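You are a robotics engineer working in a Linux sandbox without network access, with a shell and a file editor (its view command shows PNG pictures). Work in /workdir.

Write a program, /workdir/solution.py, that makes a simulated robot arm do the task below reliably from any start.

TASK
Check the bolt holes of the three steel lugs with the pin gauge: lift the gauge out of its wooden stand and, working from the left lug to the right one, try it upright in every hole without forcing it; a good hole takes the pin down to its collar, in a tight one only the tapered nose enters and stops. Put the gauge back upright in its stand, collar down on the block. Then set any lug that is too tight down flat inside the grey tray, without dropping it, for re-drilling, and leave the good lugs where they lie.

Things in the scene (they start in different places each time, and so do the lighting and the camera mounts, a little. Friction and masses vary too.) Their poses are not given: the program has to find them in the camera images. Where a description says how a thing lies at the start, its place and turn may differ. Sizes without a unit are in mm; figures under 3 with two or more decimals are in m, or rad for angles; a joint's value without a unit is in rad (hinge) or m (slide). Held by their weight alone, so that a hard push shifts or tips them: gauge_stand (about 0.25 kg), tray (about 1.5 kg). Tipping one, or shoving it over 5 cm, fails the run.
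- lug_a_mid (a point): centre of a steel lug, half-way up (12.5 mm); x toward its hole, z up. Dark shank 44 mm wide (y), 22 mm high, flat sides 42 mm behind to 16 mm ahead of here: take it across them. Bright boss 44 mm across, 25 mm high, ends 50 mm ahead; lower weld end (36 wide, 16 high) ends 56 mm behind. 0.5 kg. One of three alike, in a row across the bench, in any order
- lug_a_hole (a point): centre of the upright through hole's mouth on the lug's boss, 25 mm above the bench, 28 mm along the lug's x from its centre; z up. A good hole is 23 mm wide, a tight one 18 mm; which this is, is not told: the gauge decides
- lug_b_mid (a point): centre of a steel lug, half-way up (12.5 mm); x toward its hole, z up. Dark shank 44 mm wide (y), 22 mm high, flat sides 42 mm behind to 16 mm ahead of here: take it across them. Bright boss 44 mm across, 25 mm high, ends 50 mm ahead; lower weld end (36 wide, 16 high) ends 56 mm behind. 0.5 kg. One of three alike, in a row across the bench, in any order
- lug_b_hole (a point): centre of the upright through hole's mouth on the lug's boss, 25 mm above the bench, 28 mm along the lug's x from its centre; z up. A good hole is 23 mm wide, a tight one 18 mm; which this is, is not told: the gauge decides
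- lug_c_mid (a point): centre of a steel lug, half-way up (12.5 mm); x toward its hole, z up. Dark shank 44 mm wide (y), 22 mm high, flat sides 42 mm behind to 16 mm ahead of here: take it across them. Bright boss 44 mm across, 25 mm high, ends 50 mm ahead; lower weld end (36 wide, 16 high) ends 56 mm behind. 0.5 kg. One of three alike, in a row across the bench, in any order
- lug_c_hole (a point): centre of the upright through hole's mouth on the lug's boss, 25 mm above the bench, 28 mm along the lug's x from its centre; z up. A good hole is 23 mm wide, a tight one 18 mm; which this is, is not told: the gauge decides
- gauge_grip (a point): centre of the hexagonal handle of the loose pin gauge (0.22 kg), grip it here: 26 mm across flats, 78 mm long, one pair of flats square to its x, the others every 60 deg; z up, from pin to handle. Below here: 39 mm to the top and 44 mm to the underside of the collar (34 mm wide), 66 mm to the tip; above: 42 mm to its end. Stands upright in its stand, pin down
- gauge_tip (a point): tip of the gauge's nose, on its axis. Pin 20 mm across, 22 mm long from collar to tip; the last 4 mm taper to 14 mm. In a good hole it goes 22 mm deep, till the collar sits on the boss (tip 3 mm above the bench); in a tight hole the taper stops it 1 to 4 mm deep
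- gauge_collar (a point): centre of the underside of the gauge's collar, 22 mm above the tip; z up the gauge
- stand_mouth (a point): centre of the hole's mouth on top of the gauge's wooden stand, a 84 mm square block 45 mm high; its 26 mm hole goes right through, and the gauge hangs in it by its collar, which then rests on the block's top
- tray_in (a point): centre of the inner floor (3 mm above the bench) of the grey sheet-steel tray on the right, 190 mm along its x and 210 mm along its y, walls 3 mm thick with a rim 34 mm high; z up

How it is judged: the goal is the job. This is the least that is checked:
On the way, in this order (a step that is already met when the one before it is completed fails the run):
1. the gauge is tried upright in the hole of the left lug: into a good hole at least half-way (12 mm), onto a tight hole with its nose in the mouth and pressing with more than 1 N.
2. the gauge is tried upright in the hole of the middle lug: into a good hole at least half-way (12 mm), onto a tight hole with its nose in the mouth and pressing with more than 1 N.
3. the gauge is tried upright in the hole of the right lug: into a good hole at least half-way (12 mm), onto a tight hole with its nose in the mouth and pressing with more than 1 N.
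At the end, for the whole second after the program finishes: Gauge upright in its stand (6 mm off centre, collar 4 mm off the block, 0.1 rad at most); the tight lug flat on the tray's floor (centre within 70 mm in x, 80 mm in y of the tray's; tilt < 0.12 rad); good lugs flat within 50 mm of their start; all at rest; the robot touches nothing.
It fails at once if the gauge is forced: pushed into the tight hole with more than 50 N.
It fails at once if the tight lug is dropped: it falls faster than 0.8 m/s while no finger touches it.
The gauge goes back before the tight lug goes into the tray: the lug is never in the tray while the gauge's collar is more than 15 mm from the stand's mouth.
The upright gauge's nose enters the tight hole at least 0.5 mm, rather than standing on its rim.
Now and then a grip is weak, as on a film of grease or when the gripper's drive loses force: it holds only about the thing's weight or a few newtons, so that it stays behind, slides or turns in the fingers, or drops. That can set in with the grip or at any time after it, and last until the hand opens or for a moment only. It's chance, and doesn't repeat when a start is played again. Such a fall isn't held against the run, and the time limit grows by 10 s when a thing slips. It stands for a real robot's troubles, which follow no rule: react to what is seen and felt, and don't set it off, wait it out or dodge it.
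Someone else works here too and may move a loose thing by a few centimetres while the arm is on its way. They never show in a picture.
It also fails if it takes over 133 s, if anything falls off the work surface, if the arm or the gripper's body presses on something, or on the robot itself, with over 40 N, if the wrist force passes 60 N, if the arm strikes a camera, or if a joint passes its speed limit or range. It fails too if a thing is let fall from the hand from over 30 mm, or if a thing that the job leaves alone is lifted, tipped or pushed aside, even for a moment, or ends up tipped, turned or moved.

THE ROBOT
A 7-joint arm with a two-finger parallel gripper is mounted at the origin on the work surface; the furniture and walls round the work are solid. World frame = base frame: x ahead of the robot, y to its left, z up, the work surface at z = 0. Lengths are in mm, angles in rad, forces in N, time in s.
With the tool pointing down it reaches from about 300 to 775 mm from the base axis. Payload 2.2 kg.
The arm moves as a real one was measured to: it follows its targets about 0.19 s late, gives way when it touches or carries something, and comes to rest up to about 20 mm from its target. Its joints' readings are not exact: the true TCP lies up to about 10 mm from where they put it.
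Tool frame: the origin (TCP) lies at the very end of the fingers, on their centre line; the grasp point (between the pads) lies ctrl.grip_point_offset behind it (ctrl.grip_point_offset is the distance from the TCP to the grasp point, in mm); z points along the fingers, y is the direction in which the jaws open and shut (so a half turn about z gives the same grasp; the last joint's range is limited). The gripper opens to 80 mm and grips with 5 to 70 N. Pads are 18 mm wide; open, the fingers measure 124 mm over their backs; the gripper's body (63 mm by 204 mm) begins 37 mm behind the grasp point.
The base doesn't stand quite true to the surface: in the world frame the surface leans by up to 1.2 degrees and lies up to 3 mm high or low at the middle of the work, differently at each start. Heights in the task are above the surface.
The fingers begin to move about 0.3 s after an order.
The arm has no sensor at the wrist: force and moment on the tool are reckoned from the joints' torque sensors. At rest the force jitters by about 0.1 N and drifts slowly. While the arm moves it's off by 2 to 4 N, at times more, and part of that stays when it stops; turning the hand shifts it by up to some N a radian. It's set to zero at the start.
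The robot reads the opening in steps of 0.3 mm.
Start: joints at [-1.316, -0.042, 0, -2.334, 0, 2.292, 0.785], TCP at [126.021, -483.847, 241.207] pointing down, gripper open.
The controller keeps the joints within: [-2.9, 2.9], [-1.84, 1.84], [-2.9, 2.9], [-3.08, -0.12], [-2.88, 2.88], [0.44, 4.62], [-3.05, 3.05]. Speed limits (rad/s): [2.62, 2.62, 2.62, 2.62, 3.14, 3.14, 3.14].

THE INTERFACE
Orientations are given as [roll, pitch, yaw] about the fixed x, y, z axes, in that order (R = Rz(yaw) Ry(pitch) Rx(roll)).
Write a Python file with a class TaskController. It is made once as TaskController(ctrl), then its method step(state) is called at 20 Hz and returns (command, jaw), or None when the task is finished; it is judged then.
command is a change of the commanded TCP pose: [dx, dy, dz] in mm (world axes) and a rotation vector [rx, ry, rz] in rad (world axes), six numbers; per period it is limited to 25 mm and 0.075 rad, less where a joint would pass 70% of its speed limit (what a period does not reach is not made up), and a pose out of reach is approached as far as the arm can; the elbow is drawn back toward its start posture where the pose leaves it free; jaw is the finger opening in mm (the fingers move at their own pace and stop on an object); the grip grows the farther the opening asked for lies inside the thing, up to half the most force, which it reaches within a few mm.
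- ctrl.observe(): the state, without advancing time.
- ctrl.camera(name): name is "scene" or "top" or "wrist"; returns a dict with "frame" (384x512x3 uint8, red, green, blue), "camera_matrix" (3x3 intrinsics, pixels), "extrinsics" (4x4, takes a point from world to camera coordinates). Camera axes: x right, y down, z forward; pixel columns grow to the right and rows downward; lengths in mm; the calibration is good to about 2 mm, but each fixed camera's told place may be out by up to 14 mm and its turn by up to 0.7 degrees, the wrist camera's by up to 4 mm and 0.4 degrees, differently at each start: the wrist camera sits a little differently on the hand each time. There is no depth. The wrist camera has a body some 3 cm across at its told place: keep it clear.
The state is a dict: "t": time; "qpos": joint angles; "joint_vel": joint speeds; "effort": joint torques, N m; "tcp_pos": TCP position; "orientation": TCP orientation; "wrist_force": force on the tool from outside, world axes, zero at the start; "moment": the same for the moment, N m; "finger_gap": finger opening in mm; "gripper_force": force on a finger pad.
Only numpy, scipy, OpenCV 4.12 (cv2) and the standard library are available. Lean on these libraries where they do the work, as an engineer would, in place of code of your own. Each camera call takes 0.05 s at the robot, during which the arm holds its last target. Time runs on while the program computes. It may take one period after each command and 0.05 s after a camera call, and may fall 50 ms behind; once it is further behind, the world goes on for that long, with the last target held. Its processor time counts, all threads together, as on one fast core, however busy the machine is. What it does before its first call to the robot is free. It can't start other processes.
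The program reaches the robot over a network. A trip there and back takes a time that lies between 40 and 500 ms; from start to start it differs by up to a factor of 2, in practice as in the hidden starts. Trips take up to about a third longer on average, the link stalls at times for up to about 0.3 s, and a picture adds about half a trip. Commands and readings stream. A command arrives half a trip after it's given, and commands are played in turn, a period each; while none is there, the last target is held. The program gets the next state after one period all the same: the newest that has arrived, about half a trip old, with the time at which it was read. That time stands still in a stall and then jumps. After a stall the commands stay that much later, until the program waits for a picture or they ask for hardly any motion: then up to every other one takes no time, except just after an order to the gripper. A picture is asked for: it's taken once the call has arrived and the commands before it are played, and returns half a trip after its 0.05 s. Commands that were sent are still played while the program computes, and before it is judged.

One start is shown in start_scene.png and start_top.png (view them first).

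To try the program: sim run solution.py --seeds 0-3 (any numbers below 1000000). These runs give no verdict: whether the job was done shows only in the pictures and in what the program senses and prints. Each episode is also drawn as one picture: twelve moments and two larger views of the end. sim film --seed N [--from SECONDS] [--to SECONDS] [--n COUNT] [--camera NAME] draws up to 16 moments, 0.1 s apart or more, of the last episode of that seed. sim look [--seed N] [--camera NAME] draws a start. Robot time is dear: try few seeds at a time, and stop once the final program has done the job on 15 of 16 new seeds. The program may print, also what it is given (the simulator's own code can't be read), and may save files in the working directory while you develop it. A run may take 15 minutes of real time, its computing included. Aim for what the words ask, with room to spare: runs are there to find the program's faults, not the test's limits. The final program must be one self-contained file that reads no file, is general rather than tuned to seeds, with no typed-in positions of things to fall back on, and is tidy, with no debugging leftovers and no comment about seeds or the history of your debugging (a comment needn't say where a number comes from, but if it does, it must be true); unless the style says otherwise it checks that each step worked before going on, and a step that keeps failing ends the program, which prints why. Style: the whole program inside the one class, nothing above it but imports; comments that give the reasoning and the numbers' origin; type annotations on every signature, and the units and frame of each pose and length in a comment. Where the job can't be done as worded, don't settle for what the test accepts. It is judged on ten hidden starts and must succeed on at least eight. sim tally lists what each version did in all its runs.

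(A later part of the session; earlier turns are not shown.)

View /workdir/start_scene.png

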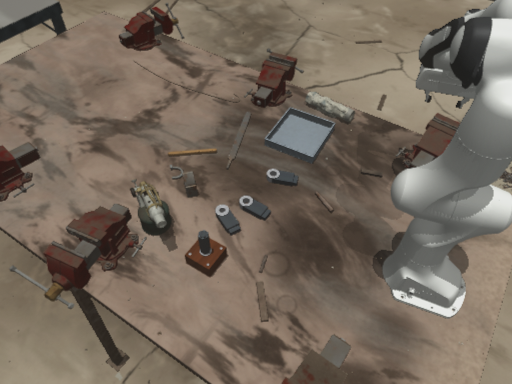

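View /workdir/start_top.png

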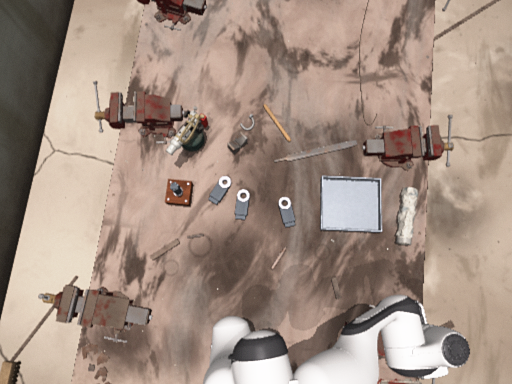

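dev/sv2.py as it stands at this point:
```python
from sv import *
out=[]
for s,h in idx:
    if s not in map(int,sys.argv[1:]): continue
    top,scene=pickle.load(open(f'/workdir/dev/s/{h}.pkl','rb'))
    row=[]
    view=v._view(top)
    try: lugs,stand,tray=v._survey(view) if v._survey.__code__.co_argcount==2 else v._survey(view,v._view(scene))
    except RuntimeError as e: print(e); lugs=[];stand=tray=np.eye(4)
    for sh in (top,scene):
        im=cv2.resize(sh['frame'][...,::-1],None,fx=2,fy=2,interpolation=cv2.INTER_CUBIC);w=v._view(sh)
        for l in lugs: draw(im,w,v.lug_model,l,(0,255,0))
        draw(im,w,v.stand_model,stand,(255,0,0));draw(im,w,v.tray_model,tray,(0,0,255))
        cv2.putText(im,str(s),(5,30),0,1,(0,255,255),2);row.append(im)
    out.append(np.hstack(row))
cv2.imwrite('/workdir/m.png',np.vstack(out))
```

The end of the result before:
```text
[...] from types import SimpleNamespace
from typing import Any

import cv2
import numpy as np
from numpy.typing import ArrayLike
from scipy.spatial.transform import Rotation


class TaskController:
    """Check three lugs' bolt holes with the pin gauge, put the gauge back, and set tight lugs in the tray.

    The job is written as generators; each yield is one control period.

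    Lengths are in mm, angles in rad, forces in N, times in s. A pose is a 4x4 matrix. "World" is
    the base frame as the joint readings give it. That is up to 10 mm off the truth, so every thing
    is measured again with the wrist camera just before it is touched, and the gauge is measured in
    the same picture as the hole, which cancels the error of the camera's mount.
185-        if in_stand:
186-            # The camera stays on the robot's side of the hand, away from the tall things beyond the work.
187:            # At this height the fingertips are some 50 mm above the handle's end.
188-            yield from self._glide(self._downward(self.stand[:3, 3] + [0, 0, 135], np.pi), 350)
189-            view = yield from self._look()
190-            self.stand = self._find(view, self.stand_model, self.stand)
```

```bash
cd /workdir && md5sum solution.py && sim run solution.py --seeds 100-103
```

```text
41ceb6cd4ee5a0bb96f332ccdb97ee2a  solution.py
seed 100: ran (71.48 s, 1.17 s of it while the program computed)
  peaks (forces smoothed over 0.04 s; joint_speed as a share of its limit): {'wrist_N': 8.68, 'joint_speed': 0.38}
  printed:
      20.2 s  lug 1: 2.2 mm deep, 0.6 mm off centre, 7 N: tight
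      28.4 s  lug 2: 22.4 mm deep, 1.2 mm off centre, 8 N: good
      37.0 s  lug 3: 22.4 mm deep, 1.1 mm off centre, 4 N: good
      49.9 s  the gauge is back in its stand
      70.0 s  lug 1 lies flat in the tray
      70.0 s  done: gauge in its stand, 1 lug(s) in the tray
seed 101: ran (77.87 s, 0.91 s of it while the program computed)
  peaks (forces smoothed over 0.04 s; joint_speed as a share of its limit): {'wrist_N': 8.75, 'joint_speed': 0.33}
  printed:
      22.5 s  lug 1: 20.8 mm deep, 1.3 mm off centre, 7 N: good
      31.9 s  lug 2: 2.5 mm deep, 0.8 mm off centre, 10 N: tight
      41.1 s  lug 3: 21.4 mm deep, 0.8 mm off centre, 5 N: good
      54.5 s  the gauge is back in its stand
      76.3 s  lug 2 lies flat in the tray
      76.3 s  done: gauge in its stand, 1 lug(s) in the tray
seed 102: ran (72.43 s, 1.06 s of it while the program computed)
  peaks (forces smoothed over 0.04 s; joint_speed as a share of its limit): {'wrist_N': 7.87, 'joint_speed': 0.42}; upsets: ['lug_b was moved 26 mm at 3.8 s']
  printed:
      20.4 s  lug 1: 22.1 mm deep, 1.4 mm off centre, 5 N: good
      29.2 s  lug 2: 23.0 mm deep, 1.5 mm off centre, 5 N: good
      38.5 s  lug 3: 3.5 mm deep, 1.1 mm off centre, 9 N: tight
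      50.6 s  the gauge is back in its stand
      71.0 s  lug 3 lies flat in the tray
      71.0 s  done: gauge in its stand, 1 lug(s) in the tray
seed 103: ran (75.38 s, 0.92 s of it while the program computed)
  peaks (forces smoothed over 0.04 s; joint_speed as a share of its limit): {'wrist_N': 8.6, 'joint_speed': 0.44}; upsets: ['lug_b was moved 18 mm at 4.5 s']
  printed:
      22.8 s  lug 1: 2.6 mm deep, 0.9 mm off centre, 10 N: tight
      31.9 s  lug 2: 21.8 mm deep, 0.9 mm off centre, 5 N: good
      40.4 s  lug 3: 22.1 mm deep, 0.6 mm off centre, 5 N: good
      53.6 s  the gauge is back in its stand
      73.9 s  lug 1 lies flat in the tray
      73.9 s  done: gauge in its stand, 1 lug(s) in the tray
seed 100 drawn, picture: /workdir/pics/film_64_100.png
seed 101 drawn, picture: /workdir/pics/film_64_101.png
seed 102 drawn, picture: /workdir/pics/film_64_102.png
seed 103 drawn, picture: /workdir/pics/film_64_103.png
4 run
```

```bash
cd /workdir && cat > dev/ends.py <<'E'
import sys,glob,cv2,numpy as np
o=[]
for s in sys.argv[1:]:
    f=max(glob.glob(f'/workdir/pics/film_*_{s}.png'),key=lambda p:int(p.split('_')[-2]));im=cv2.imread(f)
    first=cv2.resize(im[:225,:300],(600,450));last=im[675:]
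    r=np.hstack([first,last]);cv2.putText(r,s,(10,60),0,1.2,(0,255,255),2);o.append(r)
cv2.imwrite('/workdir/m.png',np.vstack(o))
E
python3 dev/ends.py 100 101 102 103
```

View /workdir/m.png

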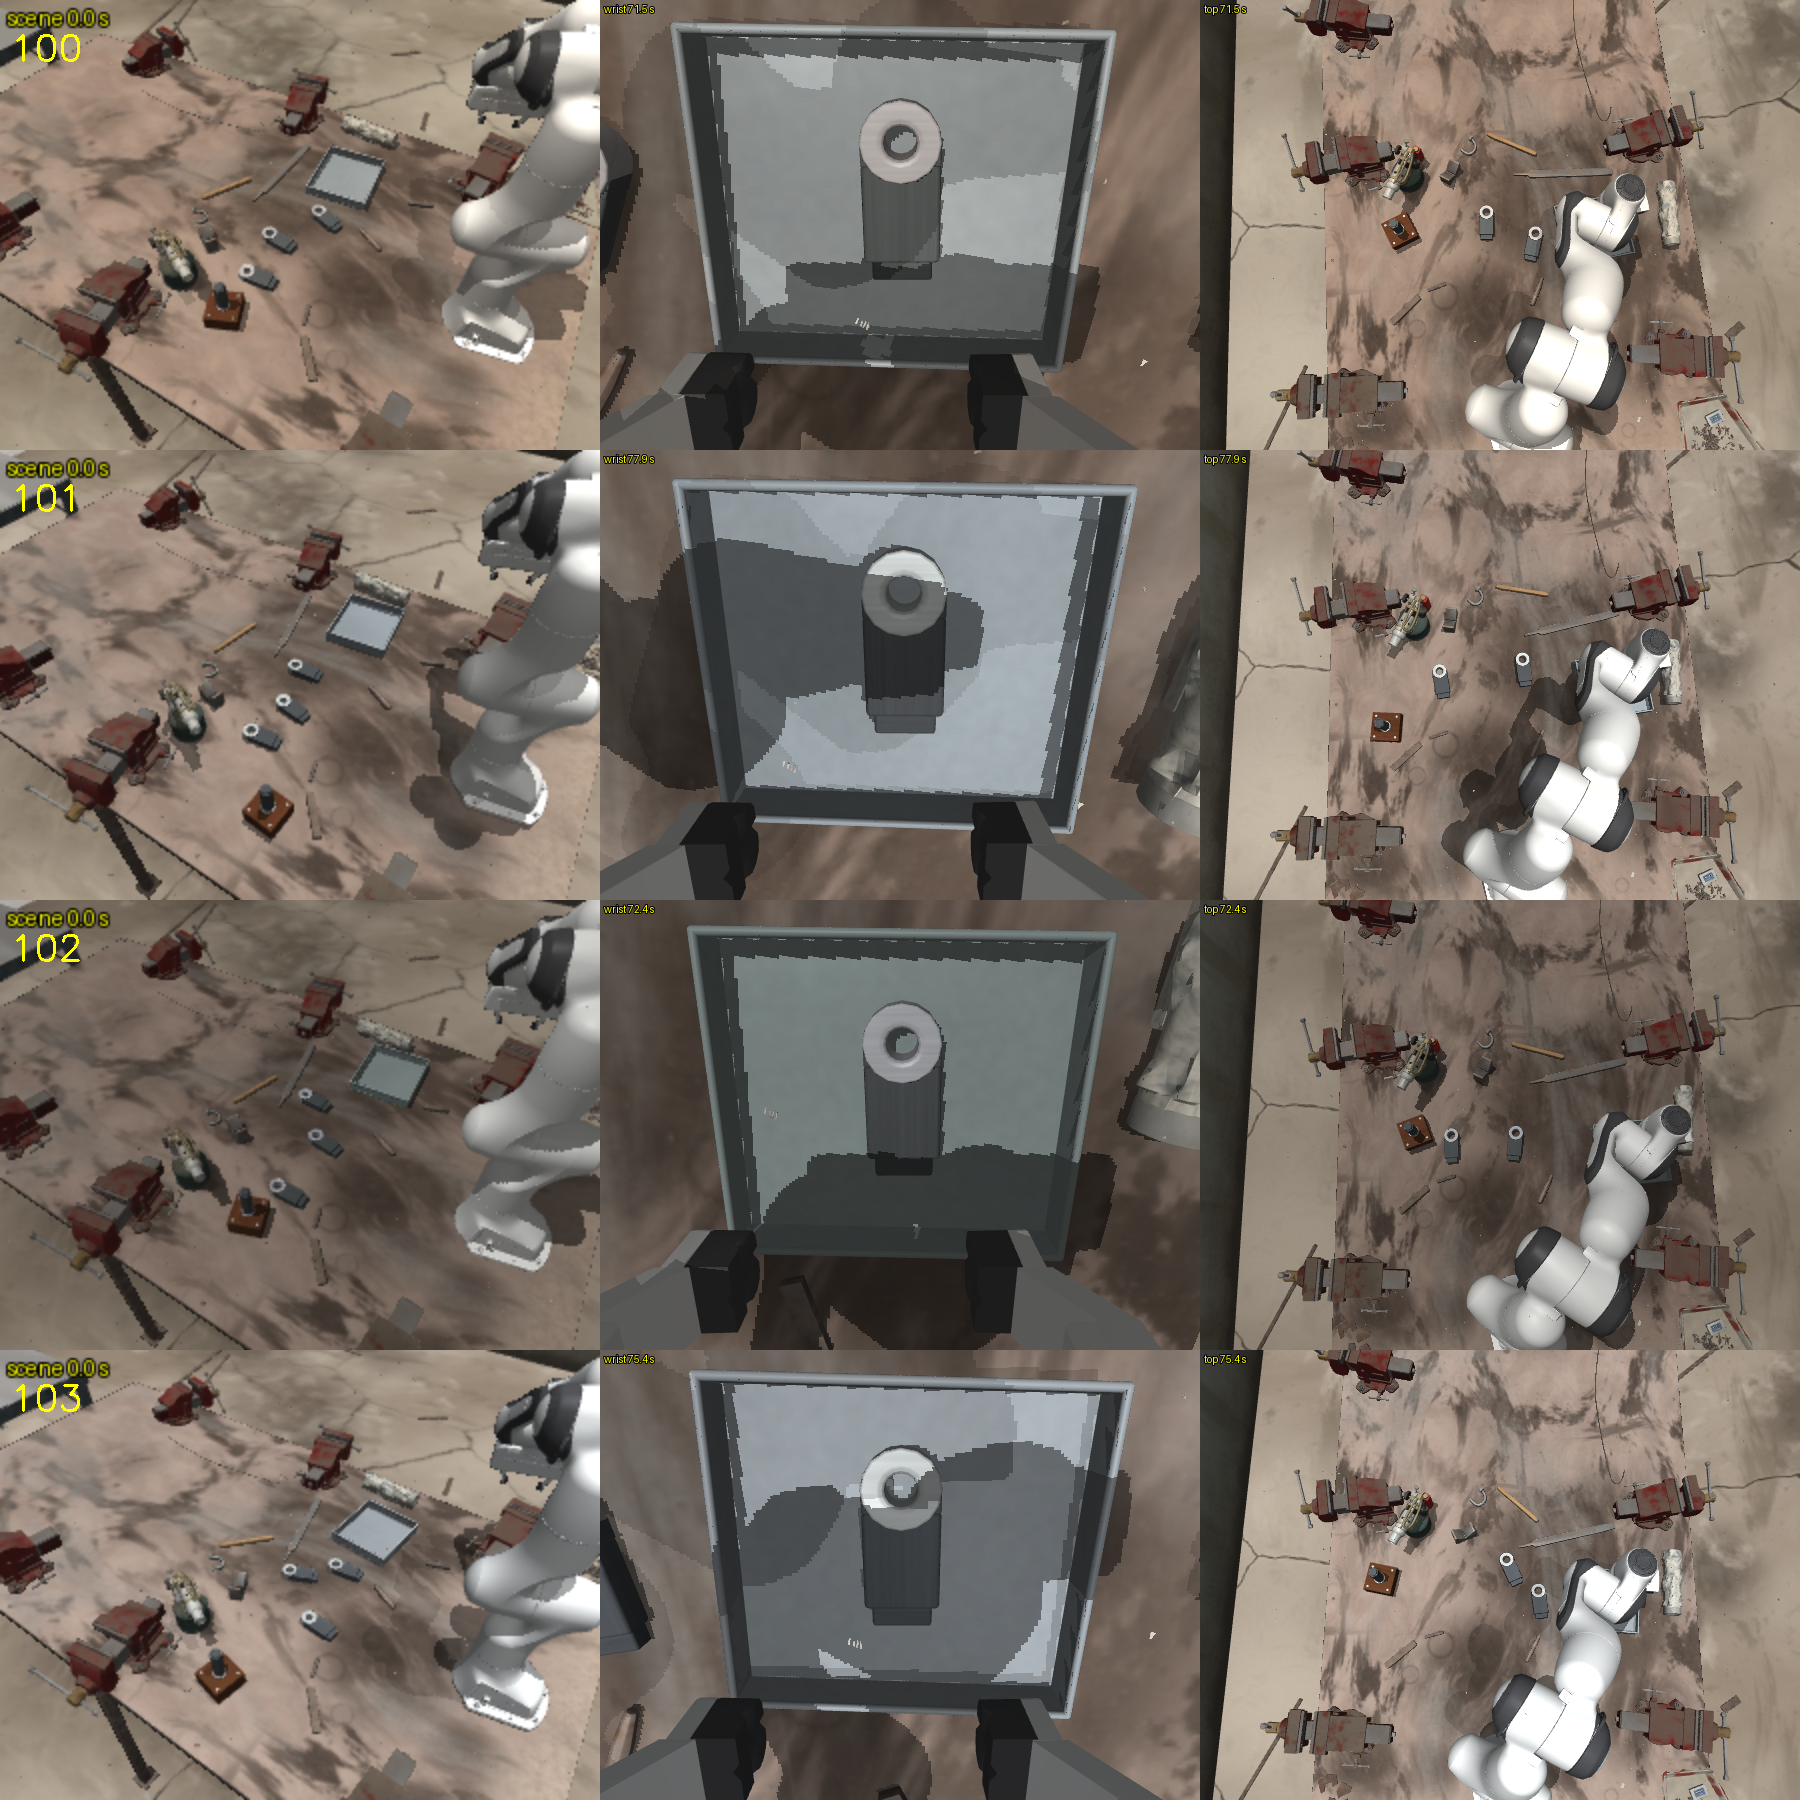

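```bash
cd /workdir && sim run solution.py --seeds 104-107 && python3 dev/ends.py 104 105 106 107
```

View /workdir/m.png

```text
seed 104: ran (71.45 s, 1.05 s of it while the program computed)
  peaks (forces smoothed over 0.04 s; joint_speed as a share of its limit): {'wrist_N': 8.73, 'joint_speed': 0.32}
  printed:
      20.3 s  lug 1: 22.1 mm deep, 1.4 mm off centre, 6 N: good
      28.9 s  lug 2: 21.7 mm deep, 1.3 mm off centre, 7 N: good
      37.4 s  lug 3: 3.7 mm deep, 1.3 mm off centre, 6 N: tight
      49.6 s  the gauge is back in its stand
      70.0 s  lug 3 lies flat in the tray
      70.0 s  done: gauge in its stand, 1 lug(s) in the tray
seed 105: ran (70.68 s, 1.11 s of it while the program computed)
  peaks (forces smoothed over 0.04 s; joint_speed as a share of its limit): {'wrist_N': 7.59, 'joint_speed': 0.38}; upsets: ['lug_b was moved 29 mm at 4.4 s']
  printed:
      20.5 s  lug 1: 2.6 mm deep, 0.7 mm off centre, 6 N: tight
      29.6 s  lug 2: 22.2 mm deep, 0.7 mm off centre, 5 N: good
      37.6 s  lug 3: 21.8 mm deep, 0.6 mm off centre, 6 N: good
      49.2 s  the gauge is back in its stand
      69.2 s  lug 1 lies flat in the tray
      69.2 s  done: gauge in its stand, 1 lug(s) in the tray
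seed 106: ran (79.45 s, 0.99 s of it while the program computed)
  peaks (forces smoothed over 0.04 s; joint_speed as a share of its limit): {'wrist_N': 7.56, 'joint_speed': 0.37}
  printed:
      22.4 s  lug 1: 2.3 mm deep, 0.8 mm off centre, 6 N: tight
      31.7 s  lug 2: 21.9 mm deep, 1.1 mm off centre, 5 N: good
      41.2 s  lug 3: 21.7 mm deep, 0.9 mm off centre, 5 N: good
      54.8 s  the gauge is back in its stand
      77.9 s  lug 1 lies flat in the tray
      77.9 s  done: gauge in its stand, 1 lug(s) in the tray
seed 107: ran (88.85 s, 0.78 s of it while the program computed)
  peaks (forces smoothed over 0.04 s; joint_speed as a share of its limit): {'wrist_N': 7.13, 'joint_speed': 0.35}
  printed:
      21.8 s  lug 1: 22.5 mm deep, 0.8 mm off centre, 7 N: good
      30.2 s  lug 2: 3.3 mm deep, 1.3 mm off centre, 6 N: tight
      39.3 s  lug 3: 23.7 mm deep, 1.4 mm off centre, 3 N: good
      41.4 s  the gauge has slipped in the fingers
      49.0 s  taking a new grip
      65.8 s  the gauge is back in its stand
      87.4 s  lug 2 lies flat in the tray
      87.4 s  done: gauge in its stand, 1 lug(s) in the tray
seed 104 drawn, picture: /workdir/pics/film_68_104.png
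seed 105 drawn, picture: /workdir/pics/film_68_105.png
seed 106 drawn, picture: /workdir/pics/film_68_106.png
seed 107 drawn, picture: /workdir/pics/film_68_107.png
4 run
```

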